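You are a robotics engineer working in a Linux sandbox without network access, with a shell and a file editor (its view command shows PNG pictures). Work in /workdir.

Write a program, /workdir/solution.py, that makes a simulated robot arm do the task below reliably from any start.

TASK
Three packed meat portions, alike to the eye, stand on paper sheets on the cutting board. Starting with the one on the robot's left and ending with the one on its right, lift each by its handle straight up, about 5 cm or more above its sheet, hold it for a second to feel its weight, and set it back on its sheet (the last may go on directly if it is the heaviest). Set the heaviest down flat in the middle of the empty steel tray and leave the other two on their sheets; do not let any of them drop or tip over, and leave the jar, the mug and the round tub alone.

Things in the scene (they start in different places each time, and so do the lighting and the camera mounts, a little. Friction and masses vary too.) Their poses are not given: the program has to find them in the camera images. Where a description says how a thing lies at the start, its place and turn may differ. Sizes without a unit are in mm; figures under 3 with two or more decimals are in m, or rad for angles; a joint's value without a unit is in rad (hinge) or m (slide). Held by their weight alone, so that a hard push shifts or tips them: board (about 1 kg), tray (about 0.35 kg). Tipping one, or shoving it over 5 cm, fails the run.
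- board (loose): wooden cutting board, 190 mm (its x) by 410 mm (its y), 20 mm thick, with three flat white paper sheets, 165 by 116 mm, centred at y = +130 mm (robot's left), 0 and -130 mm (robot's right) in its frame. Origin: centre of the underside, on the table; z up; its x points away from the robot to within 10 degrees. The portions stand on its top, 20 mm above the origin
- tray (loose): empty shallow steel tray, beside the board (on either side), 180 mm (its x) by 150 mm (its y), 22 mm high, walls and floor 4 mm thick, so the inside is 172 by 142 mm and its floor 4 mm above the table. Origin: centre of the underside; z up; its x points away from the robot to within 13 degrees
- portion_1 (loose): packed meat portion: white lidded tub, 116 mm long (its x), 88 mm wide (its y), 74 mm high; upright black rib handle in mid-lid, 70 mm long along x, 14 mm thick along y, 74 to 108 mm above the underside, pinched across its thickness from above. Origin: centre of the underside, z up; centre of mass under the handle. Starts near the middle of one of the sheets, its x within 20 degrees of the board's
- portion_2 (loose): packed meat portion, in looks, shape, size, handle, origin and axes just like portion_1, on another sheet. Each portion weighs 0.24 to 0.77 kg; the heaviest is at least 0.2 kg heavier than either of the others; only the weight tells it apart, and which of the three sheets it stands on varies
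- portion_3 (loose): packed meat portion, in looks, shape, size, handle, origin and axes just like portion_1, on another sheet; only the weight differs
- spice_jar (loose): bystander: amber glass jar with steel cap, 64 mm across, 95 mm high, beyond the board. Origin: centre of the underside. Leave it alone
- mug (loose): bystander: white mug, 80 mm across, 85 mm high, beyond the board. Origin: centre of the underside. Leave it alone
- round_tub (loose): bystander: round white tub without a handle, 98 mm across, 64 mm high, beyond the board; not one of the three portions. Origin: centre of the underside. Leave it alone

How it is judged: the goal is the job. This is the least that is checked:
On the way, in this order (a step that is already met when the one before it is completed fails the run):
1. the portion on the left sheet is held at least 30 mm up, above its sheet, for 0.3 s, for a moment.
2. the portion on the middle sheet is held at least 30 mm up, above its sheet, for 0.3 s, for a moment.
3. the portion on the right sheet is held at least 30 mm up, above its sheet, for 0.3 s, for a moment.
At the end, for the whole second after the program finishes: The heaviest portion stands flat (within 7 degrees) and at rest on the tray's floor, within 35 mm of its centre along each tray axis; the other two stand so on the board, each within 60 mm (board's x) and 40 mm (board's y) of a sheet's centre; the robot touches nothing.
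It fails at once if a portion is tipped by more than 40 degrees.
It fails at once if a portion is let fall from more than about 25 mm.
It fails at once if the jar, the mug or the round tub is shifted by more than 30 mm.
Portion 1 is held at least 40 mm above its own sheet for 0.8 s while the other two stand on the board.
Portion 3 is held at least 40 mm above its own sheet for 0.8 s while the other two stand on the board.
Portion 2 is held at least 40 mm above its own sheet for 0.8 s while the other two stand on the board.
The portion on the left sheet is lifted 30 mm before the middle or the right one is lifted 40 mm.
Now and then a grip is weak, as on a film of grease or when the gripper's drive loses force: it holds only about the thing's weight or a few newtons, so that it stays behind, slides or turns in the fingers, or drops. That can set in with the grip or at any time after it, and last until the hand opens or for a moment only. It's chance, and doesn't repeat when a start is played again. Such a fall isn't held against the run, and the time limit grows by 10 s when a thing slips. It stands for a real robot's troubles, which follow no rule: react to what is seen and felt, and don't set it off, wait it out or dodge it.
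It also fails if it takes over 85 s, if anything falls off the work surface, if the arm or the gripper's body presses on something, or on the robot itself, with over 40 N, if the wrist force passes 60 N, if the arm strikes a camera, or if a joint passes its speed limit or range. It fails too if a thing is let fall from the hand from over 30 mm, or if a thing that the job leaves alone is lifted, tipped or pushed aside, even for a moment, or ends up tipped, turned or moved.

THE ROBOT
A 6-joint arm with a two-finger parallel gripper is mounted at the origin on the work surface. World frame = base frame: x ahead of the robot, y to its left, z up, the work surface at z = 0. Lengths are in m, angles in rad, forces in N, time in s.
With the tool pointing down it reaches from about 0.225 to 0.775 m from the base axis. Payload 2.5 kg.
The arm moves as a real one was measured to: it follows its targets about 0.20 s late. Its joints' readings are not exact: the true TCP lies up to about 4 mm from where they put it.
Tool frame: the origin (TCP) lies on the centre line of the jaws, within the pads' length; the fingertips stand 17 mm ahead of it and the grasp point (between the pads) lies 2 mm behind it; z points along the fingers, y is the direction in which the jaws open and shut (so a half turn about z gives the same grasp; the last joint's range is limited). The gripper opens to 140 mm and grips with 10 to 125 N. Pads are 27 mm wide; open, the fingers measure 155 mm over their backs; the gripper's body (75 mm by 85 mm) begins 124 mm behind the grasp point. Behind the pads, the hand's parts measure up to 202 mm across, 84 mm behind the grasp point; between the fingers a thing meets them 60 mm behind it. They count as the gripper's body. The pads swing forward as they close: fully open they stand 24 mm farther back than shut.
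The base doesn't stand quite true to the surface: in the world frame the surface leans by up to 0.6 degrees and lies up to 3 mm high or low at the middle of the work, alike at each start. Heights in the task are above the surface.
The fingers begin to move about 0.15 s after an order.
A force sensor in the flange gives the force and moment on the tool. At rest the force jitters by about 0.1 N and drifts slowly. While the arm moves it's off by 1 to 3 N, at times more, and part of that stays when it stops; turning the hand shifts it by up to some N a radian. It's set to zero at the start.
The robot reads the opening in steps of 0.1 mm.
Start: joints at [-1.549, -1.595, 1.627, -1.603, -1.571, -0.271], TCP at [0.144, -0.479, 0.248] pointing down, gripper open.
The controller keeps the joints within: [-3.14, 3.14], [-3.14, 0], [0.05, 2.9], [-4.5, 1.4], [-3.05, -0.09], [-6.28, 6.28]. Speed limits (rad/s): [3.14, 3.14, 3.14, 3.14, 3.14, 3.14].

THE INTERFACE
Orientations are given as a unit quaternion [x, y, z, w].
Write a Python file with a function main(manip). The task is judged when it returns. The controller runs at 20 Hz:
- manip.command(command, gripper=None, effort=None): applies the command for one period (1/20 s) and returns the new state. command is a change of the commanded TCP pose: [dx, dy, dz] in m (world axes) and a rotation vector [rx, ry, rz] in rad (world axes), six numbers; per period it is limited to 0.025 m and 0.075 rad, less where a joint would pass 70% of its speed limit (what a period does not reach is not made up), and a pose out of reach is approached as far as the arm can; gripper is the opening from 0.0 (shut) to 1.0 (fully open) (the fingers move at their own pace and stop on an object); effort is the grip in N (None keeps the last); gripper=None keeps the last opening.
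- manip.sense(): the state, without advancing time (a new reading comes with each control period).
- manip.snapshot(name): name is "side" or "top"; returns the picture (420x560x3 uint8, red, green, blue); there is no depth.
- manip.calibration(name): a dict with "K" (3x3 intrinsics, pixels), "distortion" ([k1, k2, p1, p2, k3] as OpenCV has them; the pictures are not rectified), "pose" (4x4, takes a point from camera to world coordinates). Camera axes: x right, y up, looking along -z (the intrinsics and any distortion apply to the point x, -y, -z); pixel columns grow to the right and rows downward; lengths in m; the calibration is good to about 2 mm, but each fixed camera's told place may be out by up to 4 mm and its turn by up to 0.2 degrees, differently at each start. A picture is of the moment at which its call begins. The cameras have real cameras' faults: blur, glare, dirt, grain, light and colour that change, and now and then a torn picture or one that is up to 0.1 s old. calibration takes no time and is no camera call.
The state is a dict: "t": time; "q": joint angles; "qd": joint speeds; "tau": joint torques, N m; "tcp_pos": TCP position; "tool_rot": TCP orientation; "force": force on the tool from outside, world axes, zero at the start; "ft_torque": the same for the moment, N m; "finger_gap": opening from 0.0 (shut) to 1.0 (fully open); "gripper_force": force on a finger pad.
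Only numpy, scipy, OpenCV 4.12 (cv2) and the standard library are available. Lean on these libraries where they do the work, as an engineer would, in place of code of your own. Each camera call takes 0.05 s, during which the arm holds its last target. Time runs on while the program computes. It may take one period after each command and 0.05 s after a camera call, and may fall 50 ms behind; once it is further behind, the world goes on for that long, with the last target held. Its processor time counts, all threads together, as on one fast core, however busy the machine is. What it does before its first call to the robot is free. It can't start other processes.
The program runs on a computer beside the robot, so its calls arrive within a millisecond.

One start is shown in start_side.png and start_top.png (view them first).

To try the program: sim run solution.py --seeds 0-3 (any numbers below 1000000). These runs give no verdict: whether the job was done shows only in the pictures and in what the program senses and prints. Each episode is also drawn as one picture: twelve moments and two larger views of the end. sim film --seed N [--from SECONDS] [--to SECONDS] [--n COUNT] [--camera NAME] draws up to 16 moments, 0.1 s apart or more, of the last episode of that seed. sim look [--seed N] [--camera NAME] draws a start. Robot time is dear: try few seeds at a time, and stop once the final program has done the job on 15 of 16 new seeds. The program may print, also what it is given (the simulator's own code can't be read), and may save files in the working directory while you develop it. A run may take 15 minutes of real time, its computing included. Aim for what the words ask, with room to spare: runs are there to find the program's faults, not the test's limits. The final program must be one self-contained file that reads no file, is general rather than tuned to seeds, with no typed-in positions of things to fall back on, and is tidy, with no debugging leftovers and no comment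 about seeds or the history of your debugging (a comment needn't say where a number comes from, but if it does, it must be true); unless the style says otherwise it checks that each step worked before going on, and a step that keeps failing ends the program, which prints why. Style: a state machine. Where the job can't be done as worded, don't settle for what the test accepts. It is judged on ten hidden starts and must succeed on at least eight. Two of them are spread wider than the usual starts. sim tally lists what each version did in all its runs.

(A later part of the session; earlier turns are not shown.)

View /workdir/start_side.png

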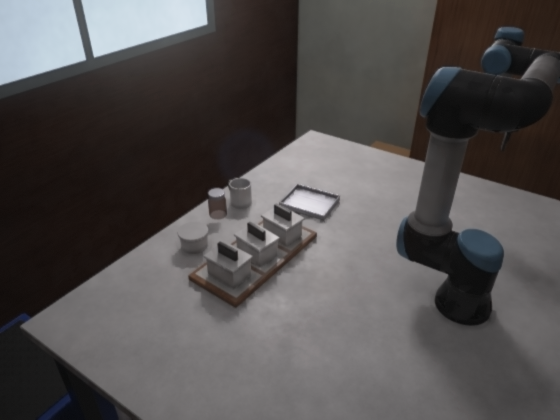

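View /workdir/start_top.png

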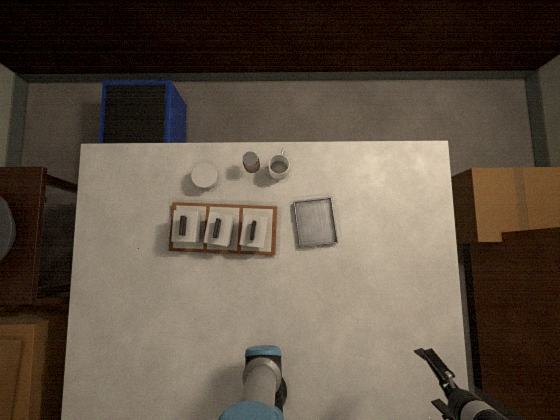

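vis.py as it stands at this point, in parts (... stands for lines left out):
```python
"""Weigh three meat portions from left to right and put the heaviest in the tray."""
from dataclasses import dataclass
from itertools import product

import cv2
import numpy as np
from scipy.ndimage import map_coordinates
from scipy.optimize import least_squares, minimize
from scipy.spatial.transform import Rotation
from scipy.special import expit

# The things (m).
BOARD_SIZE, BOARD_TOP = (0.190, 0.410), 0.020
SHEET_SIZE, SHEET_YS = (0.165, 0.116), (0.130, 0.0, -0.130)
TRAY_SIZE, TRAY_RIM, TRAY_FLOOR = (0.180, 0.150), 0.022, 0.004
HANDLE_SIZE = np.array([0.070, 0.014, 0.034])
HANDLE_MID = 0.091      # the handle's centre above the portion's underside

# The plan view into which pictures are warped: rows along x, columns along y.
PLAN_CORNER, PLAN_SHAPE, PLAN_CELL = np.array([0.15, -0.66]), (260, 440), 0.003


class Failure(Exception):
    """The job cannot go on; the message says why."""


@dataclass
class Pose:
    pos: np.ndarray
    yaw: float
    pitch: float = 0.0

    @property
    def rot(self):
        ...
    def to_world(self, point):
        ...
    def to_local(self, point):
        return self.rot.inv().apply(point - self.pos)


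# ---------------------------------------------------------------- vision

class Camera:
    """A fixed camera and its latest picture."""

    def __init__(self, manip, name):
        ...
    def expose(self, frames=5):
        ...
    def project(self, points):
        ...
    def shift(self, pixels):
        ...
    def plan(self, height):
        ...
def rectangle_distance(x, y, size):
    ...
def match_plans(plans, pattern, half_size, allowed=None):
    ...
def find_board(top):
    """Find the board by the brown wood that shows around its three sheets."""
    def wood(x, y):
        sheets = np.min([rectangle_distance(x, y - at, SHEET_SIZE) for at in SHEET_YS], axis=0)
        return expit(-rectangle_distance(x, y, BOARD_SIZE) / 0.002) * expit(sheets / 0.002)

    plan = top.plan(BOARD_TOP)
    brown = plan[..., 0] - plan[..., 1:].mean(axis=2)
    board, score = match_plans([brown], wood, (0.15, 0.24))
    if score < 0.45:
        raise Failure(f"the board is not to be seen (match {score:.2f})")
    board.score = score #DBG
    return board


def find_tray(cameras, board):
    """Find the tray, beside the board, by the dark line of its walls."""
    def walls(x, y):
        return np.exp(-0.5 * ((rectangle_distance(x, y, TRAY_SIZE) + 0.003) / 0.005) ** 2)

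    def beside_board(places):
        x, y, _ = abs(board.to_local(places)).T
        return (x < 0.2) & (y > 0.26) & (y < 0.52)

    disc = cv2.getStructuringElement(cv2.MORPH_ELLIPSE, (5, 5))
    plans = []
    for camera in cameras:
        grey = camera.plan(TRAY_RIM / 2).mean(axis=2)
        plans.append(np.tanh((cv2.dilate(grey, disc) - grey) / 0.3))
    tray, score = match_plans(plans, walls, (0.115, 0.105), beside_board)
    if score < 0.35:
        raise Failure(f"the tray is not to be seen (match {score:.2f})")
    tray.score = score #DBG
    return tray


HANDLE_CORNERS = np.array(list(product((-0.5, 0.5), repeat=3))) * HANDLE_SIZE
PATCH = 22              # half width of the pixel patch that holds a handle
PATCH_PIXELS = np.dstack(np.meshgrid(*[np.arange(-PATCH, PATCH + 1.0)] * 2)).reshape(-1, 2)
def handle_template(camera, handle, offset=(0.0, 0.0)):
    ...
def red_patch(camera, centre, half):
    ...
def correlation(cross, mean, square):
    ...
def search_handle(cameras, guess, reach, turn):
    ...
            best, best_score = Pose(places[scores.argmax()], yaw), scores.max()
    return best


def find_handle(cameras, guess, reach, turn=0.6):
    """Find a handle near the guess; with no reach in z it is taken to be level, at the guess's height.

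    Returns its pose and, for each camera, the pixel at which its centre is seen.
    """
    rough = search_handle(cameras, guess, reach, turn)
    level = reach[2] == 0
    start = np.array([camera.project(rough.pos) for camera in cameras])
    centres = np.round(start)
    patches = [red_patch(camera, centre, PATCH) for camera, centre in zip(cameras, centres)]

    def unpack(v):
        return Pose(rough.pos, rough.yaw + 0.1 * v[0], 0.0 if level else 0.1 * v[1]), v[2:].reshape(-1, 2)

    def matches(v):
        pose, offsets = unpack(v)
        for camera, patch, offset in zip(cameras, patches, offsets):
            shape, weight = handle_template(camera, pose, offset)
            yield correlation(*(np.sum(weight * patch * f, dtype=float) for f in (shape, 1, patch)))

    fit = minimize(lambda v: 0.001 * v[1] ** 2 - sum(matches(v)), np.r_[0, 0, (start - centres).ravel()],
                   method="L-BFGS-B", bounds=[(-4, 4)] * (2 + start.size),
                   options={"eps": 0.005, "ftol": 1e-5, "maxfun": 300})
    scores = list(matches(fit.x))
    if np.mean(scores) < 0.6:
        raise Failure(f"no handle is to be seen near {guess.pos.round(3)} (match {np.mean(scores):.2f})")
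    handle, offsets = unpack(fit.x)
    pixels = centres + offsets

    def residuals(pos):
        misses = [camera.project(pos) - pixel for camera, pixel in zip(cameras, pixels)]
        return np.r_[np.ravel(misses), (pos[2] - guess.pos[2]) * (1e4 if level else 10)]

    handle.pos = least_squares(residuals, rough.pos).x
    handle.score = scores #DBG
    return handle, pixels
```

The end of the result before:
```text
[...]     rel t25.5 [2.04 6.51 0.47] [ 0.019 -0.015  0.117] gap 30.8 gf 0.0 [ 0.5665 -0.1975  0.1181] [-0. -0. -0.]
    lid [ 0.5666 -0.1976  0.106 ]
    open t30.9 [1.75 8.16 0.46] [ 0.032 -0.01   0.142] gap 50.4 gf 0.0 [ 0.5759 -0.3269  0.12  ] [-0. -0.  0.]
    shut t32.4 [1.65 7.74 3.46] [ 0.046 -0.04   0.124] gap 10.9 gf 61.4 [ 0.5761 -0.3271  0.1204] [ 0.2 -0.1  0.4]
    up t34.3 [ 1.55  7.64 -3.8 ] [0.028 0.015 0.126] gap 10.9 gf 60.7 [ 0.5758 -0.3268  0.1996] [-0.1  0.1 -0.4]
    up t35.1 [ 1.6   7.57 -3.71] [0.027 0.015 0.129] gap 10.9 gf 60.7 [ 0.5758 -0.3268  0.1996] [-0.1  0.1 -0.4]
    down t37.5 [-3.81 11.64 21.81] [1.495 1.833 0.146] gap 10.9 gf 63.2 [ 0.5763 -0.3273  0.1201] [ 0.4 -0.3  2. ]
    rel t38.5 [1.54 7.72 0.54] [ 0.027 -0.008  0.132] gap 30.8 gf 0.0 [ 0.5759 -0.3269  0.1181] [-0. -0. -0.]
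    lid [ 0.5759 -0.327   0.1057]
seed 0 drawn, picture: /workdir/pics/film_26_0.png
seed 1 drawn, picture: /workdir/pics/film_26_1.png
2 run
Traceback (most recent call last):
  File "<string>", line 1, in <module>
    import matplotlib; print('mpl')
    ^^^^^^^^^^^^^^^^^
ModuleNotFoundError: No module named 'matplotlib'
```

```bash
cd /workdir; python3 -c "
import pickle,numpy as np
np.set_printoptions(precision=2,suppress=True,linewidth=200)
L=pickle.load(open('data/p5076274.pkl','rb'))
for s in L[::2]:
    if 15<s['t']<26.5: print('%.2f cz %.1f z %.1f'%(s['t'],s['cmd'][2]*1e3,s['tcp_pos'][2]*1e3),s['force'],s['ft_torque'],'%.1f %.1f'%(s['finger_gap']*140,s['gripper_force']),s['tau'][1:4])
"
```

View /workdir/pics/film_26_1.png

```text
15.05 cz 179.8 z 159.7 [1.7  7.42 0.25] [0.02 0.01 0.13] 30.8 0.0 [-25.53 -21.05  -2.73]
15.15 cz 181.0 z 170.7 [1.65 6.53 0.05] [0.04 0.01 0.12] 30.8 0.0 [-24.89 -20.23  -2.79]
15.25 cz 181.0 z 176.8 [ 1.87  7.25 -0.46] [0.04 0.   0.12] 30.8 0.0 [-25.51 -21.22  -2.72]
15.35 cz 181.0 z 179.4 [ 2.1   7.07 -0.14] [0.05 0.01 0.11] 40.7 0.0 [-25.84 -22.72  -2.72]
15.45 cz 181.0 z 180.4 [ 1.63  7.53 -0.09] [0.11 0.02 0.12] 50.4 0.0 [-25.2  -23.91  -2.72]
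15.55 cz 181.0 z 180.8 [ 1.11  8.44 -0.03] [0.13 0.04 0.13] 50.4 0.0 [-24.72 -24.71  -2.75]
15.65 cz 181.0 z 181.0 [ 1.1   8.48 -0.28] [0.13 0.03 0.12] 50.4 0.0 [-24.91 -25.01  -2.7 ]
15.75 cz 181.0 z 181.1 [ 1.59  8.94 -1.15] [0.13 0.01 0.12] 50.4 0.0 [-26.27 -24.9   -2.68]
15.85 cz 181.0 z 181.2 [1.49 7.46 0.45] [0.05 0.   0.14] 50.4 0.0 [-28.43 -24.23  -2.64]
15.95 cz 181.0 z 181.2 [2.29 6.42 0.26] [-0.02 -0.02  0.12] 50.4 0.0 [-31.19 -23.19  -2.63]
16.05 cz 181.0 z 181.1 [ 1.85  6.24 -0.61] [-0.08 -0.03  0.12] 50.4 0.0 [-33.82 -22.15  -2.6 ]
16.15 cz 181.0 z 181.0 [ 1.87  6.31 -0.11] [-0.11 -0.03  0.1 ] 50.4 0.0 [-35.54 -21.48  -2.62]
16.25 cz 180.9 z 181.0 [ 1.85  6.68 -0.36] [-0.08 -0.02  0.12] 50.4 0.0 [-35.31 -21.71  -2.67]
16.35 cz 179.4 z 180.9 [1.83 6.31 0.06] [-0.04 -0.02  0.12] 50.4 0.0 [-34.56 -22.22  -2.62]
16.45 cz 174.7 z 180.2 [2.14 6.89 0.31] [ 0.01 -0.02  0.12] 50.4 0.0 [-33.35 -21.91  -2.7 ]
16.55 cz 166.7 z 177.6 [1.73 6.87 0.51] [ 0.02 -0.01  0.11] 50.4 0.0 [-32.65 -21.63  -2.78]
16.65 cz 156.2 z 172.4 [1.95 6.6  0.97] [ 0.03 -0.02  0.13] 50.4 0.0 [-32.52 -21.6   -2.71]
16.75 cz 144.8 z 164.4 [1.65 6.9  1.09] [ 0.01 -0.01  0.11] 50.4 0.0 [-32.89 -22.18  -2.69]
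16.85 cz 134.3 z 154.5 [2.5  6.8  0.03] [ 0.01 -0.02  0.12] 50.4 0.0 [-33.53 -22.96  -2.67]
16.95 cz 126.3 z 144.1 [1.8  6.43 1.08] [0.01 0.   0.11] 50.4 0.0 [-34.36 -23.69  -2.65]
17.05 cz 121.6 z 134.7 [2.23 6.74 0.18] [ 0.02 -0.03  0.11] 50.4 0.0 [-35.18 -24.18  -2.62]
17.15 cz 120.1 z 127.6 [ 2.43  7.27 -0.03] [ 0.02 -0.02  0.11] 50.4 0.0 [-35.61 -24.47  -2.62]
17.25 cz 120.0 z 123.3 [ 2.05  6.61 -0.08] [ 0.02 -0.02  0.12] 50.4 0.0 [-35.43 -23.85  -2.54]
17.35 cz 120.0 z 121.3 [ 2.23  6.46 -0.38] [ 0.02 -0.01  0.12] 50.4 0.0 [-35.   -23.39  -2.61]
17.45 cz 120.0 z 120.5 [2.13 6.74 0.5 ] [ 0.01 -0.03  0.11] 50.4 0.0 [-34.66 -22.97  -2.65]
17.55 cz 120.0 z 120.2 [2.16 6.59 0.28] [ 0.01 -0.02  0.11] 50.4 0.0 [-34.51 -22.8   -2.65]
17.65 cz 120.0 z 120.1 [2.08 6.53 0.32] [ 0.03 -0.01  0.1 ] 50.4 0.0 [-34.47 -22.73  -2.64]
17.75 cz 120.0 z 120.0 [2.32 6.49 0.52] [ 0.02 -0.03  0.1 ] 50.4 0.0 [-34.44 -22.68  -2.64]
17.85 cz 120.0 z 120.0 [2.23 6.74 0.46] [0.02 0.01 0.12] 50.4 0.0 [-34.45 -22.71  -2.65]
17.95 cz 120.0 z 120.0 [2.12 6.77 0.4 ] [ 0.03 -0.01  0.11] 50.4 0.0 [-34.42 -22.7   -2.67]
18.05 cz 120.0 z 120.0 [2.13 6.72 0.49] [ 0.03 -0.01  0.12] 50.4 0.0 [-34.38 -22.68  -2.67]
18.15 cz 120.0 z 120.0 [ 0.24 -6.13  6.57] [-3.72  0.6   0.19] 28.2 4.0 [-34.36 -22.27  -1.74]
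18.25 cz 120.0 z 120.4 [1.47 6.64 2.88] [0.16 0.1  0.12] 11.0 61.1 [-32.1  -20.75  -2.48]
18.35 cz 120.0 z 120.4 [1.41 6.63 5.21] [0.14 0.22 0.12] 11.0 61.4 [-31.6  -20.77  -2.42]
18.45 cz 120.0 z 120.4 [1.07 6.78 5.21] [0.15 0.22 0.11] 11.0 61.4 [-31.63 -20.73  -2.44]
18.55 cz 120.0 z 120.4 [1.24 6.75 5.16] [0.15 0.21 0.12] 11.0 61.4 [-31.63 -20.76  -2.45]
18.65 cz 120.0 z 120.4 [1.25 6.74 5.18] [0.14 0.23 0.11] 11.0 61.4 [-31.63 -20.73  -2.42]
18.75 cz 120.0 z 120.4 [1.3  6.6  5.26] [0.14 0.22 0.11] 11.0 61.4 [-31.6  -20.71  -2.4 ]
18.85 cz 120.0 z 120.4 [1.43 6.76 5.29] [0.14 0.21 0.1 ] 11.0 61.4 [-31.63 -20.77  -2.39]
18.95 cz 120.0 z 120.4 [1.4  6.73 5.05] [0.13 0.23 0.13] 11.0 61.4 [-31.63 -20.72  -2.39]
19.05 cz 120.0 z 120.4 [1.35 6.87 5.17] [0.15 0.22 0.12] 11.0 61.4 [-31.62 -20.75  -2.44]
19.15 cz 120.0 z 120.4 [1.29 6.58 5.1 ] [0.16 0.22 0.11] 11.0 61.4 [-31.59 -20.77  -2.45]
19.25 cz 120.0 z 120.5 [1.27 6.49 5.46] [0.15 0.22 0.12] 11.0 61.4 [-31.62 -20.74  -2.45]
19.35 cz 120.0 z 120.4 [1.22 6.76 5.15] [0.14 0.22 0.11] 11.0 61.4 [-31.61 -20.71  -2.46]
19.45 cz 120.1 z 120.4 [1.3  6.4  5.29] [0.14 0.23 0.11] 11.0 61.4 [-31.62 -20.77  -2.42]
19.55 cz 121.3 z 120.5 [1.93 6.45 3.55] [ 0.03 -0.    0.12] 11.0 61.2 [-32.47 -21.31  -2.33]
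19.65 cz 125.2 z 120.6 [ 2.25  5.98 -5.5 ] [-0.14 -0.18  0.1 ] 11.0 60.3 [-37.99 -25.55  -2.88]
19.75 cz 132.2 z 122.0 [ 1.77  5.95 -8.14] [0.02 0.04 0.11] 11.0 60.1 [-40.43 -28.05  -3.42]
19.85 cz 142.0 z 126.5 [ 2.05  6.31 -8.59] [0.02 0.04 0.11] 11.0 60.1 [-40.08 -28.01  -3.34]
19.95 cz 153.8 z 133.7 [ 2.04  6.62 -8.34] [0.02 0.05 0.12] 11.0 60.1 [-39.68 -28.02  -3.4 ]
20.05 cz 166.2 z 143.3 [ 1.35  6.64 -8.31] [0.01 0.04 0.1 ] 11.0 60.1 [-39.11 -27.75  -3.37]
20.15 cz 178.0 z 154.5 [ 1.54  6.67 -7.56] [0.01 0.02 0.11] 11.0 60.1 [-38.34 -27.26  -3.4 ]
20.25 cz 187.8 z 166.2 [ 2.43  7.03 -7.7 ] [0.02 0.04 0.13] 11.0 60.1 [-37.6  -26.6   -3.42]
20.35 cz 194.8 z 177.1 [ 2.22  6.57 -7.52] [0.02 0.03 0.11] 11.0 60.1 [-37.11 -25.99  -3.44]
20.45 cz 198.7 z 186.2 [ 2.68  6.74 -8.02] [0.01 0.03 0.11] 11.0 60.1 [-36.75 -25.48  -3.48]
20.55 cz 199.9 z 192.7 [ 2.14  6.36 -6.99] [0.02 0.04 0.11] 11.0 60.1 [-36.66 -25.36  -3.47]
20.65 cz 200.0 z 196.4 [ 1.99  6.27 -7.34] [0.03 0.02 0.12] 11.0 60.1 [-36.92 -25.76  -3.48]
20.75 cz 200.0 z 198.1 [ 1.77  6.3  -7.47] [0.03 0.03 0.12] 11.0 60.1 [-37.41 -26.58  -3.43]
20.85 cz 200.0 z 198.8 [ 1.79  6.26 -7.67] [0.01 0.04 0.13] 11.0 60.1 [-37.63 -26.95  -3.43]
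20.95 cz 200.0 z 199.1 [ 1.88  6.16 -7.83] [0.02 0.05 0.11] 11.0 60.1 [-37.75 -27.1   -3.37]
21.05 cz 200.0 z 199.2 [ 1.98  6.36 -7.68] [0.02 0.03 0.11] 11.0 60.1 [-37.83 -27.18  -3.46]
21.15 cz 200.0 z 199.2 [ 1.98  6.29 -7.92] [0.02 0.04 0.12] 11.0 60.1 [-37.81 -27.22  -3.42]
21.25 cz 200.0 z 199.2 [ 2.22  6.3  -7.81] [0.02 0.03 0.11] 11.0 60.1 [-37.79 -27.2   -3.4 ]
21.35 cz 200.0 z 199.2 [ 1.96  6.41 -7.79] [0.01 0.03 0.1 ] 11.0 60.1 [-37.84 -27.21  -3.42]
21.45 cz 200.0 z 199.2 [ 1.97  6.37 -7.73] [0.   0.04 0.12] 11.0 60.1 [-37.83 -27.25  -3.42]
21.55 cz 200.0 z 199.2 [ 2.04  6.49 -7.67] [0.04 0.03 0.1 ] 11.0 60.1 [-37.82 -27.22  -3.4 ]
21.65 cz 200.0 z 199.2 [ 1.95  6.42 -7.76] [0.02 0.03 0.11] 11.0 60.1 [-37.81 -27.22  -3.43]
21.75 cz 200.0 z 199.2 [ 2.06  6.37 -7.67] [0.02 0.04 0.11] 11.0 60.1 [-37.82 -27.21  -3.42]
21.85 cz 200.0 z 199.2 [ 2.03  6.32 -7.75] [0.01 0.03 0.11] 11.0 60.1 [-37.84 -27.21  -3.46]
21.95 cz 200.0 z 199.2 [ 2.1   6.32 -7.79] [0.03 0.04 0.1 ] 11.0 60.1 [-37.81 -27.22  -3.37]
22.05 cz 200.0 z 199.2 [ 2.14  6.18 -7.78] [0.01 0.04 0.13] 11.0 60.1 [-37.81 -27.21  -3.4 ]
22.15 cz 199.9 z 199.2 [ 1.91  6.33 -7.58] [0.01 0.04 0.12] 11.0 60.1 [-37.79 -27.23  -3.43]
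22.25 cz 198.5 z 199.2 [ 2.16  6.39 -7.6 ] [0.03 0.01 0.1 ] 11.0 60.1 [-37.6  -26.89  -3.43]
22.35 cz 194.2 z 198.5 [ 1.96  6.25 -6.86] [0.02 0.03 0.12] 11.0 60.1 [-37.12 -26.01  -3.48]
22.45 cz 186.5 z 196.1 [ 2.09  6.41 -6.7 ] [0.02 0.03 0.11] 11.0 60.1 [-36.71 -25.57  -3.45]
22.55 cz 176.0 z 191.1 [ 2.08  6.56 -6.53] [0.02 0.03 0.11] 11.0 60.1 [-36.55 -25.21  -3.46]
22.65 cz 164.0 z 183.3 [ 1.7   6.01 -5.89] [-0.    0.02  0.11] 11.0 60.1 [-36.78 -25.62  -3.44]
22.75 cz 152.0 z 173.2 [ 2.58  6.22 -6.74] [0.01 0.02 0.11] 11.0 60.1 [-37.28 -26.31  -3.46]
22.85 cz 141.5 z 162.0 [ 2.47  6.94 -6.94] [0.   0.02 0.12] 11.0 60.1 [-38.07 -27.05  -3.41]
22.95 cz 133.8 z 150.9 [ 2.48  7.06 -6.27] [0.   0.01 0.13] 11.0 60.1 [-38.91 -27.7   -3.38]
23.05 cz 129.5 z 141.4 [ 2.04  6.97 -7.9 ] [0.02 0.03 0.13] 11.0 60.1 [-39.6  -28.14  -3.4 ]
23.15 cz 128.1 z 134.4 [ 1.95  6.43 -7.72] [0.01 0.02 0.11] 11.0 60.1 [-39.92 -28.22  -3.39]
23.25 cz 127.3 z 130.4 [ 2.15  6.34 -7.28] [0.01 0.02 0.1 ] 11.0 60.1 [-39.57 -27.54  -3.33]
23.35 cz 125.9 z 128.2 [ 1.67  6.39 -6.8 ] [0.   0.02 0.1 ] 11.0 60.1 [-38.84 -26.63  -3.42]
23.45 cz 124.5 z 126.5 [ 2.06  6.91 -6.82] [0.02 0.01 0.14] 11.0 60.1 [-38.7  -26.43  -3.44]
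23.55 cz 123.0 z 125.1 [ 2.1   6.81 -6.79] [0.01 0.03 0.11] 11.0 60.1 [-38.71 -26.3   -3.42]
23.65 cz 121.6 z 123.6 [ 1.68  6.65 -6.9 ] [0.02 0.   0.11] 11.0 60.1 [-38.71 -26.29  -3.42]
23.75 cz 120.2 z 122.2 [ 2.05  6.55 -6.98] [0.01 0.01 0.11] 11.0 60.1 [-38.76 -26.23  -3.37]
23.85 cz 118.8 z 120.8 [ 0.86  6.97 -3.01] [0.32 0.56 0.11] 11.0 60.5 [-38.7  -26.17  -3.49]
23.95 cz 118.1 z 120.4 [-2.56  9.58 13.05] [0.87 1.55 0.13] 11.0 62.2 [-27.28 -19.19  -3.17]
24.05 cz 118.1 z 120.2 [-5.   10.35 21.7 ] [1.31 2.29 0.14] 11.0 63.1 [-22.2  -16.28  -3.06]
24.15 cz 118.1 z 120.2 [-5.78 10.69 24.99] [1.46 2.58 0.14] 11.0 63.4 [-20.35 -15.08  -3.11]
24.25 cz 118.1 z 120.2 [-6.05 10.92 26.41] [1.51 2.69 0.15] 11.0 63.5 [-19.69 -14.65  -3.15]
24.35 cz 118.1 z 120.2 [-6.28 10.88 27.07] [1.53 2.73 0.13] 11.0 63.6 [-19.44 -14.48  -3.1 ]
24.45 cz 118.1 z 120.2 [-6.34 11.04 27.  ] [1.54 2.75 0.13] 11.0 63.6 [-19.33 -14.39  -3.12]
24.55 cz 118.1 z 120.2 [-6.16 11.1  26.84] [1.54 2.75 0.13] 11.0 63.6 [-19.37 -14.38  -3.11]
24.65 cz 118.1 z 120.2 [-6.37 11.18 26.94] [1.55 2.76 0.14] 11.0 63.6 [-19.36 -14.36  -3.1 ]
24.75 cz 118.1 z 118.5 [ 2.19  6.9  -0.37] [ 0.03 -0.    0.11] 30.1 0.0 [-35.73 -23.5   -2.74]
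24.85 cz 118.1 z 118.1 [2.2  6.45 0.53] [ 0.02 -0.01  0.12] 30.8 0.0 [-34.61 -22.7   -2.65]
24.95 cz 118.1 z 118.1 [1.95 6.59 0.48] [ 0.01 -0.01  0.11] 30.8 0.0 [-34.47 -22.67  -2.7 ]
25.05 cz 118.1 z 118.1 [1.95 6.55 0.41] [ 0.02 -0.02  0.11] 30.8 0.0 [-34.48 -22.68  -2.64]
25.15 cz 118.1 z 118.1 [1.94 6.48 0.51] [ 0.01 -0.02  0.11] 30.8 0.0 [-34.48 -22.66  -2.63]
25.25 cz 118.1 z 118.1 [2.15 6.58 0.48] [ 0.02 -0.02  0.12] 30.8 0.0 [-34.48 -22.66  -2.68]
25.35 cz 118.1 z 118.1 [1.99 6.34 0.41] [ 0.01 -0.01  0.11] 30.8 0.0 [-34.45 -22.68  -2.65]
25.45 cz 118.1 z 118.1 [2.1  6.51 0.51] [ 0.02 -0.01  0.12] 30.8 0.0 [-34.46 -22.65  -2.64]
25.55 cz 117.7 z 118.1 [2.02 6.54 0.23] [ 0.02 -0.02  0.11] 30.8 0.0 [-34.4  -22.62  -2.67]
25.65 cz 117.0 z 117.9 [2.05 6.63 0.43] [ 0.02 -0.02  0.1 ] 30.8 0.0 [-34.29 -22.47  -2.68]
25.75 cz 116.2 z 117.5 [2.26 6.72 0.37] [ 0.02 -0.01  0.11] 30.8 0.0 [-34.41 -22.58  -2.68]
25.85 cz 115.5 z 116.9 [2.47 6.9  0.45] [ 0.03 -0.02  0.11] 30.8 0.0 [-34.45 -22.64  -2.68]
25.95 cz 114.8 z 116.2 [2.31 6.93 0.68] [ 0.02 -0.01  0.13] 30.8 0.0 [-34.46 -22.62  -2.65]
26.05 cz 114.0 z 115.4 [2.6  6.42 0.53] [ 0.02 -0.02  0.11] 30.8 0.0 [-34.53 -22.61  -2.66]
26.15 cz 113.3 z 114.7 [1.97 6.47 0.14] [ 0.03 -0.02  0.12] 30.8 0.0 [-34.53 -22.58  -2.6 ]
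26.25 cz 112.6 z 114.0 [2.37 6.58 0.1 ] [ 0.03 -0.    0.12] 30.8 0.0 [-34.56 -22.61  -2.63]
26.35 cz 111.8 z 113.2 [2.36 6.42 0.29] [0.02 0.   0.11] 30.8 0.0 [-34.55 -22.54  -2.71]
26.45 cz 111.1 z 112.5 [1.93 6.43 0.28] [0.01 0.   0.1 ] 30.8 0.0 [-34.55 -22.57  -2.62]
```

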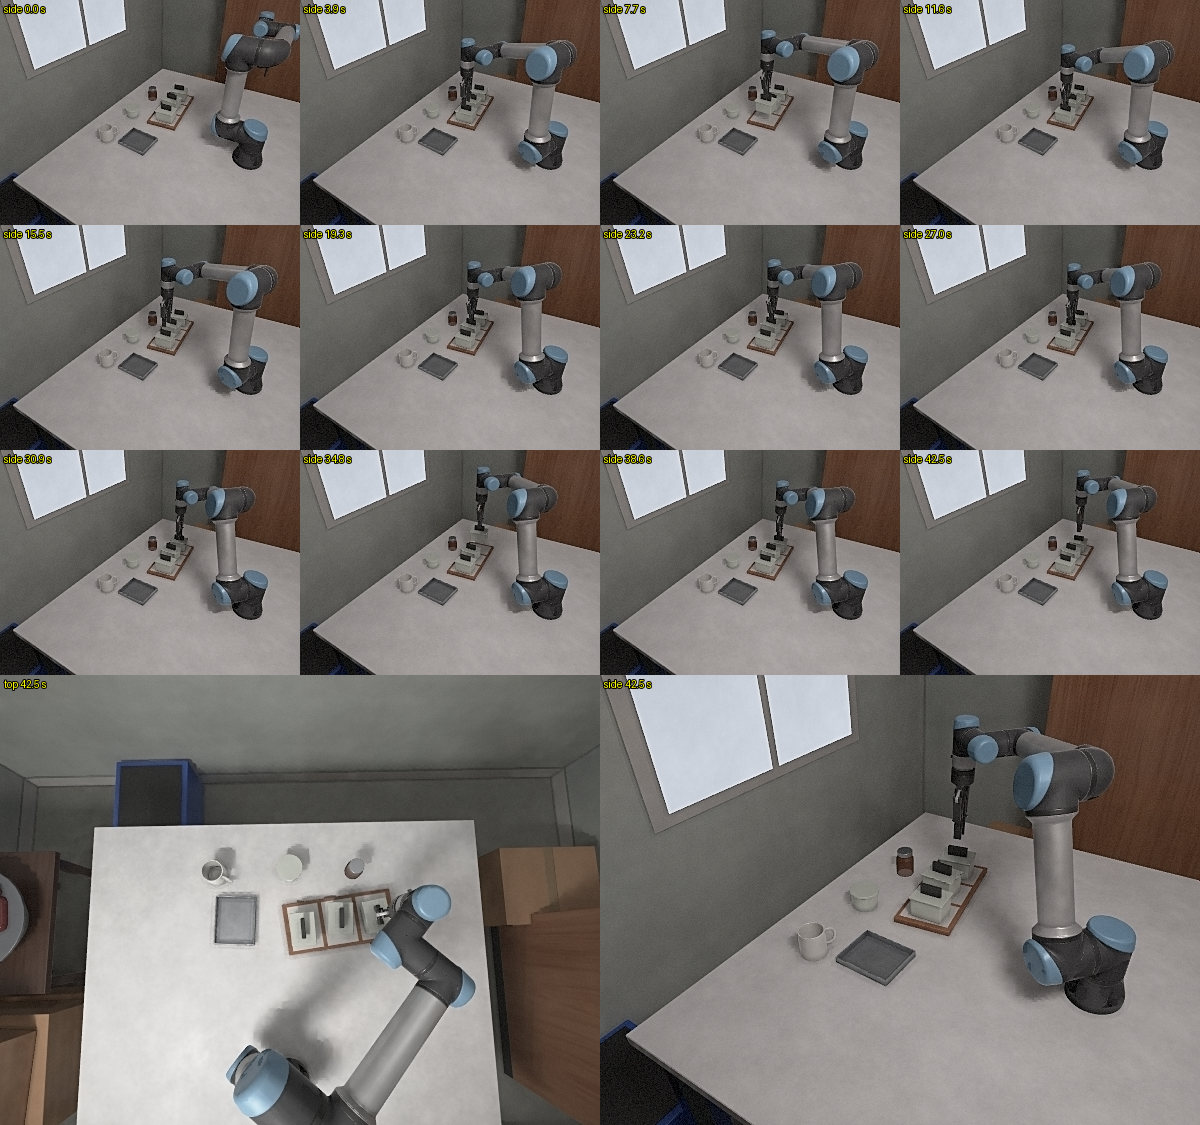

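```bash
cd /workdir; python3 - <<'E'
s=open('vis.py').read()
s=''.join(l for l in s.splitlines(True) if '#DBG' not in l)
s=s.replace('''"""Weigh three meat portions from left to right and put the heaviest in the tray."""
from dataclasses import dataclass
''','''"""Weigh three meat portions from left to right and put the heaviest in the tray.

    SURVEY -> CHOOSE -> APPROACH -> GRIP -> WEIGH or CARRY -> SET_DOWN -> RELEASE -> CHOOSE

CHOOSE goes through LOOK whenever a portion's place is in doubt, and once more before DONE.
A lost portion or an unexpected contact leads to RECOVER, and from there to LOOK.
"""
from collections import Counter
from dataclasses import dataclass, field, replace
from enum import Enum, auto
''')
s=s.replace('''TRAY_SIZE, TRAY_RIM, TRAY_FLOOR = (0.180, 0.150), 0.022, 0.004
''','''TRAY_SIZE, TRAY_INSIDE, TRAY_RIM, TRAY_FLOOR = (0.180, 0.150), (0.172, 0.142), 0.022, 0.004
PORTION_SIZE = np.array([0.116, 0.088])
''')
s=s.replace('''
# The plan view''','''MIN_WEIGHT = 1.2        # N; half of the lightest portion
CLEAR_LEAD = 1.2        # N; the heaviest truly leads by 2 N or more

# The robot.
PERIOD = 0.05
STROKE = 0.140
MIN_RADIUS = 0.235
GRIP_FORCE = 40.0
OPEN_GAP, HELD_GAPS = 0.052, (0.006, 0.020)
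FAST, GENTLE = (0.44, 1.2), (0.25, 0.5)     # peak speed and acceleration
TURN_SPEED = 0.9

# The job.
GRIP_ABOVE = 0.004      # the TCP above the handle's centre, leaving the fingertips clear of the lid
MAX_SLIDE = 0.028       # how far a handle can slide down before it leaves the pads
LIFT = 0.070
CARRY_Z = TRAY_RIM + MAX_SLIDE + 0.004 + HANDLE_MID + GRIP_ABOVE
TRAVEL_Z = 0.175
TIME_LIMIT, TIME_PER_SLIP, TIME_TO_LOOK = 85.0, 10.0, 7.0
MAX_TRIES = 5
UP = np.array([0.0, 0.0, 1.0])

# The plan view''')
s=s.replace('''@dataclass
class Pose''','''class Mishap(Exception):
    """A step went wrong in a way that another try may mend."""


@dataclass
class Pose''')
s=s.replace('''        return self.rot.inv().apply(point - self.pos)
''','''        return self.rot.inv().apply(point - self.pos)

    def raised(self, by):
        return replace(self, pos=self.pos + by * UP)

    def at_height(self, z):
        return self.raised(z - self.pos[2])
''')
s=s.replace('raise Failure(f"the board','raise Mishap(f"the board').replace('raise Failure(f"the tray','raise Mishap(f"the tray')
s=s.replace('''    scores = list(matches(fit.x))
    if np.mean(scores) < 0.6:
        raise Failure(f"no handle is to be seen near {guess.pos.round(3)} (match {np.mean(scores):.2f})")
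''','''    score = min(matches(fit.x))
    if score < 0.58:
        if len(cameras) > 1:
            return find_handle(cameras[:1], guess, (*reach[:2], 0), turn)
        raise Mishap(f"no handle is to be seen near {guess.pos.round(3)} (match {score:.2f})")
''')
s=s.replace('''    Returns its pose and, for each camera, the pixel at which its centre is seen.
''','''    If the cameras do not all show it (the arm can hide it from the side), the first is used alone.
    Returns its pose and, for each camera used, the pixel at which its centre is seen.
''')
s+='''

# ---------------------------------------------------------------- motion

class Arm:
    """Smooth, watched moves of the hand. A pose with no yaw or pitch points down, jaws along y."""

    DOWN = Rotation.from_euler("x", np.pi)

    def __init__(self, manip):
        self.manip = manip
        self.state = manip.sense()
        self.target = self.pose
        self.opening = STROKE

    @property
    def pose(self):
        yaw, pitch, _ = (Rotation.from_quat(self.state["tool_rot"]) * self.DOWN).as_euler("ZYX")
        return Pose(np.array(self.state["tcp_pos"]), yaw, pitch)

    @property
    def force(self):
        return np.array(self.state["force"])

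    @property
    def gap(self):
        return self.state["finger_gap"] * STROKE

    def step(self, target):
        """Command this pose for one period."""
        change = np.r_[target.pos - self.target.pos, (target.rot * self.target.rot.inv()).as_rotvec()]
        self.state = self.manip.command(change, self.opening / STROKE, GRIP_FORCE)
        self.target = target

    def hold(self, seconds, watch=lambda: None):
        """Stand still, and return the median vertical force."""
        forces = []
        for _ in range(round(seconds / PERIOD)):
            self.step(self.target)
            watch()
            forces.append(self.force[2])
        return np.median(forces)

    def halt(self, offset=0.0):
        """Draw the target, which runs ahead of the hand, back to it (plus an offset in z)."""
        back = self.pose.pos + offset * UP - self.target.pos
        periods = int(np.linalg.norm(back) / (FAST[0] * PERIOD)) + 1
        for _ in range(periods):
            self.step(replace(self.target, pos=self.target.pos + back / periods))

    def set_jaws(self, gap, speed):
        for self.opening in np.linspace(self.gap, gap, int(abs(gap - self.gap) / (speed * PERIOD)) + 2)[1:]:
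            self.step(self.target)

    def move(self, goal, pace, watch=lambda: None, swing=False):
        """Run the target to the goal, in a line or swinging about the base; watch may raise."""
        start = self.target

        def pose_at(u):
            pos = start.pos + u * (goal.pos - start.pos)
            if swing:
                a, b = complex(*start.pos[:2]), complex(*goal.pos[:2])
                point = a * (b / a) ** u
                pos[:2] = point.real, point.imag
            return Pose(pos, start.yaw + u * (goal.yaw - start.yaw),
                        start.pitch + u * (goal.pitch - start.pitch))

        length = 10 * np.linalg.norm(np.diff([pose_at(u / 10).pos for u in range(11)], axis=0), axis=1).max()
        angle = (goal.rot * start.rot.inv()).magnitude()
        speed, acceleration = pace
        seconds = np.pi / 2 * max(length / speed, np.sqrt(2 * length / acceleration), angle / TURN_SPEED)
        for phase in np.linspace(0, np.pi, int(seconds / PERIOD) + 2)[1:]:
            self.step(pose_at((1 - np.cos(phase)) / 2))
            watch()

    def arrive(self, watch=lambda: None, within=0.002):
        """Wait for the hand to reach the target, making up for what the controller cut short."""
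        goal = self.target
        for _ in range(3):
            for _ in range(20):
                pose = self.pose
                if np.linalg.norm(pose.pos - goal.pos) < within and abs(pose.yaw - goal.yaw) < 0.02:
                    return
                self.hold(PERIOD, watch)
            self.target = self.pose
            self.move(goal, GENTLE, watch)
        raise Failure(f"the hand does not reach {goal.pos.round(3)}")

    def touch_down(self, expected_z, tare, watch=lambda: None):
        """Creep down until the hand rests lightly on something; False if nothing is there."""
        while self.target.pos[2] > expected_z - 0.016:
            speed = 0.016 if self.target.pos[2] > expected_z + 0.003 else 0.007
            self.step(self.target.raised(-speed * PERIOD))
            watch()
            if self.force[2] > tare + 1.5:
                self.halt(-0.0003)
                self.hold(0.15, watch)
                if self.hold(0.15, watch) > tare - 0.5:
                    return True
        return False


# ---------------------------------------------------------------- the job

class State(Enum):
    SURVEY = auto()
    CHOOSE = auto()
    APPROACH = auto()
    GRIP = auto()
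    WEIGH = auto()
    CARRY = auto()
    SET_DOWN = auto()
    RELEASE = auto()
    RECOVER = auto()
    LOOK = auto()
    DONE = auto()


@dataclass(eq=False)
class Portion:
    name: str
    sheet: Pose         # where the handle is when the portion stands in the middle of its sheet
    handle: Pose        # where the handle was last seen or felt
    in_doubt: bool = False
    weights: list = field(default_factory=list)

    @property
    def weight(self):
        return np.mean(self.weights)

    def half_extent(self, frame):
        """Half the size of the portion's footprint along the frame's x and y."""
        c, s = abs(np.cos(self.handle.yaw - frame.yaw)), abs(np.sin(self.handle.yaw - frame.yaw))
        return np.array([[c, s], [s, c]]) @ PORTION_SIZE / 2

    def on_sheet(self):
        return np.all(abs(self.sheet.to_local(self.handle.pos)[:2]) < (0.040, 0.028))

    def in_tray(self, tray):
        offset = abs(tray.to_local(self.handle.pos)[:2])
        return np.all(offset < 0.016) and np.all(2 * (offset + self.half_extent(tray)) < TRAY_INSIDE)


class Job:
    """The state machine: each state is the method of that name, and returns the next state."""

    def __init__(self, manip):
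        self.arm = Arm(manip)
        self.park = self.arm.pose
        self.cameras = [Camera(manip, "top"), Camera(manip, "side")]
        self.board = self.tray = None
        self.portions = []
        self.portion = None         # the one being handled
        self.goal = None            # where its handle is to go; None to weigh it where it stands
        self.rest_z = None          # the hand's height at which it should meet the ground
        self.tare = None            # the vertical force on the empty hand
        self.loaded = None          # the vertical force during a completed hold
        self.holding = False
        self.checked = False        # the cameras have seen the scene since it was last touched
        self.drops = 0
        self.tries = Counter()

    def run(self):
        state = State.SURVEY
        while state is not State.DONE:
            try:
                state = getattr(self, state.name.lower())()
            except Mishap as mishap:
                self.say(f"{state.name}: {mishap}")
                if state in (State.SURVEY, State.LOOK, State.RECOVER):
                    self.count_try(state.name)
                else:
                    state = State.RECOVER

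    def say(self, text):
        print(f"{self.arm.state['t']:5.1f} s  {text}")

    def count_try(self, step):
        self.tries[step] += 1
        if self.tries[step] > MAX_TRIES:
            raise Failure(f"{step} keeps failing")

    # Watches: called in each period of a move.

    def watch_held(self):
        """The handle is still between the pads."""
        if self.arm.gap < HELD_GAPS[0]:
            self.drops += 1
            self.let_go(in_doubt=True)
            raise Mishap(f"the {self.portion.name} portion slipped out of the fingers")

    def watch_carry(self):
        self.watch_held()
        if np.linalg.norm(self.arm.force) > 30:
            raise Mishap("the load has run into something")

    def watch_fingertips(self):
        if self.arm.force[2] > self.tare + 7:
            raise Mishap("the fingertips have met something")

    # Helpers.

    def ground(self, pos):
        """The height of what lies under this place."""
        for frame, size, height in (self.board, BOARD_SIZE, BOARD_TOP), (self.tray, TRAY_SIZE, TRAY_FLOOR):
            if rectangle_distance(*frame.to_local(pos)[:2], size) < 0:
                return height
        return 0.0

    def let_go(self, in_doubt):
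        """Note that the portion now stands under the hand."""
        hand = self.arm.pose
        self.portion.handle = Pose(hand.pos, hand.yaw).at_height(self.ground(hand.pos) + HANDLE_MID)
        self.portion.in_doubt = in_doubt
        self.holding = False

    def route(self):
        """Waypoints to the goal that keep the portion low and on the robot's side of the others."""
        start, end = self.board.to_local(self.arm.target.pos), self.board.to_local(self.goal.pos)
        low, high = sorted((start[1], end[1]))
        fronts = [self.board.to_local(other.handle.pos)[0] - other.half_extent(self.board)[0]
                  for other in self.portions
                  if other is not self.portion
                  and low - 0.085 < self.board.to_local(other.handle.pos)[1] < high + 0.085]
        last = self.goal.at_height(CARRY_Z)

        def waypoint(x, y, yaw):
            return Pose(self.board.to_world([x, y, CARRY_Z]), yaw)

        if not fronts:
            # Sideways first, so as not to cut the corner beyond the board where the bystanders are.
            x = min(start[0], -0.015)
            return [waypoint(x, end[1], last.yaw), last] if end[0] > x and high - low > 0.1 else [last]
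        # Best is a lane clear of the board's edge too, where a lost portion lands flat.
        half = self.portion.half_extent(self.board)[0]
        tightest = min(fronts) - half - 0.012
        widest = min(tightest - 0.012, -BOARD_SIZE[0] / 2 - half - 0.010)
        for x in np.linspace(widest, tightest, 6):
            lane = [waypoint(x, y, self.arm.target.yaw) for y in np.linspace(start[1], end[1], 20)]
            if min(np.linalg.norm(point.pos[:2]) for point in lane) > MIN_RADIUS:
                return [lane[0], lane[-1], last]
        # No lane is within reach: go over the others.
        over = CARRY_Z + HANDLE_MID + HANDLE_SIZE[2] / 2
        return [self.arm.target.at_height(over), last.at_height(over), last]

    # States.

    def survey(self):
        """Find the board, the three handles and the tray, and make the cameras agree."""
        for camera in self.cameras:
            camera.expose()
        self.board = find_board(self.cameras[0])
        self.portions, misses = [], []
        for name, y in zip(("left", "middle", "right"), SHEET_YS):
            sheet = Pose(self.board.to_world([0, y, BOARD_TOP + HANDLE_MID]), self.board.yaw)
            handle, pixels = find_handle(self.cameras, sheet, (0.04, 0.03, 0))
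            self.portions.append(Portion(name, sheet, handle))
            if len(pixels) == len(self.cameras):
                misses.append(pixels - [camera.project(handle.pos) for camera in self.cameras])
        if misses:
            for camera, miss in zip(self.cameras, np.median(misses, axis=0)):
                camera.shift(miss)
            self.board = find_board(self.cameras[0])
        self.tray = find_tray(self.cameras, self.board)
        return State.CHOOSE

    def choose(self):
        """Take up the first part of the job that is still open."""
        if any(portion.in_doubt for portion in self.portions):
            return State.LOOK
        for portion in self.portions:
            if not portion.weights:
                return self.begin(portion, None if portion.on_sheet() else portion.sheet)
        lightest, second, heaviest = sorted(self.portions, key=lambda portion: portion.weight)
        if heaviest.weight - second.weight < CLEAR_LEAD:
            self.say("no portion is clearly the heaviest")
            return self.begin(min(second, heaviest, key=lambda portion: len(portion.weights)), None)
        for portion in lightest, second:
            if not portion.on_sheet():
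                return self.begin(portion, portion.sheet)
        if not heaviest.in_tray(self.tray):
            return self.begin(heaviest, self.tray.at_height(TRAY_FLOOR + HANDLE_MID))
        if not self.checked:
            if self.arm.state["t"] + TIME_TO_LOOK < TIME_LIMIT + TIME_PER_SLIP * self.drops:
                return State.LOOK
            self.say("no time is left for a last look")
        self.say(f"done: the {heaviest.name} portion is in the tray")
        return State.DONE

    def begin(self, portion, goal):
        self.count_try(f"{'moving' if goal else 'weighing'} the {portion.name} portion")
        self.portion, self.goal, self.loaded, self.checked = portion, goal, None, False
        return State.APPROACH

    def approach(self):
        """Bring the open fingers down around the handle, and tare the force sensor there."""
        arm, handle = self.arm, self.portion.handle
        arm.opening = OPEN_GAP
        arm.move(replace(handle, pos=handle.to_world((TRAVEL_Z - handle.pos[2]) * UP)), FAST, swing=True)
        arm.arrive(within=0.004)
        self.tare = arm.force[2]
        arm.move(replace(handle, pos=handle.to_world(GRIP_ABOVE * UP)),
                 (0.08 if self.portion.on_sheet() else 0.035, GENTLE[1]), self.watch_fingertips)
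        arm.arrive(self.watch_fingertips)
        arm.hold(0.2, self.watch_fingertips)
        self.tare = arm.hold(0.3)
        return State.GRIP

    def grip(self):
        arm = self.arm
        arm.set_jaws(0.0, 0.07)
        arm.hold(0.3)
        if not HELD_GAPS[0] < arm.gap < HELD_GAPS[1]:
            raise Mishap(f"the fingers stopped at {arm.gap * 1000:.0f} mm, which is not the handle")
        if arm.state["gripper_force"] < GRIP_FORCE / 2:
            self.say("the grip is weak: gripping anew")
            self.count_try(f"gripping the {self.portion.name} portion")
            arm.set_jaws(OPEN_GAP, 0.12)
            arm.hold(0.2)
            return State.GRIP
        self.holding = True
        return State.CARRY if self.goal else State.WEIGH

    def weigh(self):
        """Lift the portion straight up and hold it still."""
        arm = self.arm
        self.rest_z = arm.target.pos[2]
        arm.move(arm.target.raised(LIFT), GENTLE, self.watch_held)
        arm.arrive(self.watch_held)
        arm.hold(0.2, self.watch_held)
        self.loaded = arm.hold(1.0, self.watch_held)
        return State.SET_DOWN

    def carry(self):
        arm = self.arm
        arm.move(replace(arm.target.at_height(CARRY_Z), pitch=0.0), GENTLE, self.watch_held)
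        arm.arrive(self.watch_held)
        if self.tare - arm.hold(0.2, self.watch_held) < MIN_WEIGHT:
            raise Mishap("the portion has not come up with the hand")
        for waypoint in self.route():
            arm.move(waypoint, GENTLE, self.watch_carry)
            arm.arrive(self.watch_carry, within=0.008)
        self.rest_z = self.goal.pos[2] + GRIP_ABOVE
        return State.SET_DOWN

    def set_down(self):
        """Lower the portion until it stands, slowly wherever one that has slid could touch."""
        arm = self.arm
        arm.move(arm.target.at_height(self.rest_z + MAX_SLIDE), GENTLE, self.watch_held)
        if not arm.touch_down(self.rest_z, self.tare, self.watch_held):
            raise Mishap("no ground is to be felt under the portion")
        return State.RELEASE

    def release(self):
        """Open the hand and rise; a weighing counts if the portion hung free and high enough."""
        arm, portion = self.arm, self.portion
        slide = arm.pose.pos[2] - self.rest_z
        self.let_go(in_doubt=slide > 0.008)
        self.open_hand()
        if self.loaded is not None:
            weight = (self.tare + arm.hold(0.25)) / 2 - self.loaded
            if weight > MIN_WEIGHT and LIFT - slide > 0.05:
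                portion.weights.append(weight)
                self.say(f"the {portion.name} portion weighs {weight:.2f} N")
        if portion.in_doubt:
            self.say(f"the {portion.name} portion touched down {slide * 1000:.0f} mm early")
        arm.move(arm.target.at_height(TRAVEL_Z), FAST)
        arm.arrive(within=0.012)
        return State.CHOOSE

    def open_hand(self):
        self.arm.set_jaws(OPEN_GAP, 0.12)
        for _ in range(10):
            self.arm.hold(0.2)
            if self.arm.gap > OPEN_GAP - 0.01:
                return
        raise Failure("the hand does not open")

    def recover(self):
        """Stop, put down whatever is still held, and get the hand clear."""
        arm = self.arm
        arm.halt()
        if self.holding:
            rest_z = self.ground(arm.pose.pos) + HANDLE_MID + GRIP_ABOVE
            if not arm.touch_down(rest_z, self.tare, self.watch_held):
                raise Failure("there is nothing to set the portion on")
            self.let_go(in_doubt=True)
        if arm.gap > HELD_GAPS[0]:
            self.open_hand()
        arm.move(arm.target.at_height(max(TRAVEL_Z, arm.target.pos[2])), FAST)
        arm.arrive(within=0.012)
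        self.portion.in_doubt = True
        return State.LOOK

    def look(self):
        """Swing the arm out of the cameras' way and see where everything stands."""
        self.arm.opening = OPEN_GAP
        self.arm.move(self.park, FAST, swing=True)
        self.arm.arrive(within=0.012)
        for camera in self.cameras:
            camera.expose()
        for portion in self.portions:
            reach = 0.06 if portion.in_doubt else 0.02
            portion.handle, _ = find_handle(self.cameras, portion.handle, (reach, reach, 0.024))
            if portion.on_sheet():
                portion.handle, _ = find_handle(self.cameras, portion.handle.at_height(portion.sheet.pos[2]),
                                                (0.01, 0.01, 0), turn=0.1)
            portion.in_doubt = False
        self.tray = find_tray(self.cameras, self.board)
        self.checked = True
        return State.CHOOSE


def main(manip):
    cv2.setNumThreads(1)
    job = Job(manip)
    try:
        job.run()
    except Failure as failure:
        job.say(f"giving up: {failure}")
'''
open('solution.py','w').write(s)
E
cat > mkdev.py <<'E'
# wraps solution.py with logging (development only)
import sys
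s=open('solution.py').read()
s=s.replace('    if score < 0.35:','    print("   tray %.2f"%score,tray.pos.round(3),round(tray.yaw,2))\n    if score < 0.35:')
s+='''
import pickle
_main=main
_look=Job.look
def look(self):
    r=_look(self)
    print('   seen',[(p.sheet.to_local(p.handle.pos)*1e3).round().tolist() if p.on_sheet() else ('T',(self.tray.to_local(p.handle.pos)*1e3).round().tolist(),np.degrees([p.handle.yaw-self.tray.yaw,p.handle.pitch]).round().tolist()) for p in self.portions]); return r
Job.look=look
J=[]
_init=Job.__init__
def init(self,m): _init(self,m); J[:]=[self]
Job.__init__=init
ST=['']
for st in State:
    n=st.name.lower()
    if hasattr(Job,n):
        def mk(f,n):
            def g(self): ST[0]=n; return f(self)
            return g
        setattr(Job,n,mk(getattr(Job,n),n))
def inject(c,g,e): return c,g,e
class W:
    def __init__(s,m): s.m=m; s.L=[]; s.I=[]
    def __getattr__(s,n): return getattr(s.m,n)
    def snapshot(s,n):
        im=s.m.snapshot(n); s.I.append((n,im)); return im
    def command(s,c,g,e):
        r=s.m.command(*inject(c,g,e)); s.L.append(dict(r,st=ST[0],hold=J[0].holding)); return r
def main(m):
    w=W(m); k=int(abs(m.calibration('top')['pose'][0,3])*1e7)
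    try: _main(w)
    finally:
        pickle.dump(dict(L=w.L,I=w.I,cal={n:m.calibration(n) for n in('top','side')}),open('/workdir/data/r%d.pkl'%k,'wb'))
        H=[s for s in w.L if s['hold']]; p=max(w.L,key=lambda s:np.linalg.norm(s['force']))
        print('   log',k,'min gf %.1f'%min(s['gripper_force'] for s in H),'peak',p['st'],p['t'],p['force'].round())
'''
if len(sys.argv)>1: s+=open(sys.argv[1]).read()
open('dev.py','w').write(s)
E
python3 mkdev.py; time sim run dev.py --seeds 0-3
```

```text
seed 0: ran (56.29 s, 2.99 s of it while the program computed)
  peaks (forces smoothed over 0.04 s; joint_speed as a share of its limit): {'wrist_N': 10.61, 'joint_speed': 0.27}
  printed:
       tray 0.69 [ 0.48  -0.186  0.   ] 0.08
     14.0 s  the left portion weighs 4.90 N
     24.7 s  the middle portion weighs 4.55 N
     35.4 s  the right portion weighs 7.70 N
       tray 0.35 [ 0.48  -0.174  0.   ] 0.1
     49.3 s  LOOK: the tray is not to be seen (match 0.35)
       tray 0.35 [ 0.48  -0.174  0.   ] 0.1
     50.2 s  LOOK: the tray is not to be seen (match 0.35)
       tray 0.35 [ 0.48  -0.174  0.   ] 0.1
     51.1 s  LOOK: the tray is not to be seen (match 0.35)
       tray 0.35 [ 0.48  -0.174  0.   ] 0.1
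     52.1 s  LOOK: the tray is not to be seen (match 0.35)
       tray 0.35 [ 0.48  -0.174  0.   ] 0.1
     53.0 s  LOOK: the tray is not to be seen (match 0.35)
       tray 0.35 [ 0.48  -0.174  0.   ] 0.1
     54.0 s  LOOK: the tray is not to be seen (match 0.35)
     54.0 s  giving up: LOOK keeps failing
       log 5225114 min gf 38.8 peak set_down 23.6833 [-13.  -4.  11.]
seed 1: ran (54.36 s, 1.01 s of it while the program computed)
  peaks (forces smoothed over 0.04 s; joint_speed as a share of its limit): {'wrist_N': 12.77, 'joint_speed': 0.24}
  printed:
       tray 0.70 [0.576 0.195 0.   ] -0.03
     12.6 s  the left portion weighs 3.30 N
     22.7 s  the middle portion weighs 7.94 N
     33.4 s  the right portion weighs 4.29 N
       tray 0.38 [0.57  0.198 0.   ] -0.03
       seen [[-9.0, 11.0, -0.0], ('T', [5.0, 4.0, 94.0], [-2.0, 1.0]), [-3.0, 7.0, -0.0]]
     52.1 s  done: the middle portion is in the tray
       log 5076274 min gf 38.8 peak set_down 21.6833 [-2.  9. 13.]
seed 2: ran (62.59 s, 2.84 s of it while the program computed)
  peaks (forces smoothed over 0.04 s; joint_speed as a share of its limit): {'wrist_N': 8.78, 'joint_speed': 0.22}
  printed:
       tray 0.51 [ 0.603 -0.18   0.   ] -0.18
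     14.3 s  the left portion weighs 7.65 N
     24.9 s  the middle portion weighs 4.52 N
     29.4 s  the grip is weak: gripping anew
     37.2 s  the right portion weighs 4.31 N
       tray 0.32 [ 0.603 -0.177  0.   ] -0.18
     55.7 s  LOOK: the tray is not to be seen (match 0.32)
       tray 0.32 [ 0.603 -0.177  0.   ] -0.18
     56.7 s  LOOK: the tray is not to be seen (match 0.32)
       tray 0.32 [ 0.603 -0.177  0.   ] -0.18
     57.6 s  LOOK: the tray is not to be seen (match 0.32)
       tray 0.32 [ 0.603 -0.177  0.   ] -0.18
     58.5 s  LOOK: the tray is not to be seen (match 0.32)
       tray 0.32 [ 0.603 -0.177  0.   ] -0.18
     59.4 s  LOOK: the tray is not to be seen (match 0.32)
       tray 0.32 [ 0.603 -0.177  0.   ] -0.18
     60.4 s  LOOK: the tray is not to be seen (match 0.32)
     60.4 s  giving up: LOOK keeps failing
       log 5173234 min gf 38.8 peak set_down 36.1167 [-4.  3.  9.]
seed 3: ran (53.84 s, 0.79 s of it while the program computed)
  peaks (forces smoothed over 0.04 s; joint_speed as a share of its limit): {'wrist_N': 8.95, 'joint_speed': 0.25}
  printed:
       tray 0.70 [0.531 0.174 0.   ] -0.13
     12.6 s  the left portion weighs 3.63 N
     23.3 s  the middle portion weighs 4.32 N
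     34.0 s  the right portion weighs 7.93 N
       tray 0.39 [0.534 0.174 0.   ] -0.13
       seen [[-6.0, -3.0, 0.0], [3.0, 1.0, 0.0], ('T', [-4.0, -0.0, 93.0], [-0.0, 0.0])]
     51.8 s  done: the right portion is in the tray
       log 5305943 min gf 38.8 peak set_down 32.9167 [-5.  3.  8.]
seed 0 drawn, picture: /workdir/pics/film_30_0.png
seed 1 drawn, picture: /workdir/pics/film_30_1.png
seed 2 drawn, picture: /workdir/pics/film_30_2.png
seed 3 drawn, picture: /workdir/pics/film_30_3.png
4 run

real	0m58.847s
user	0m0.033s
sys	0m0.009s
```

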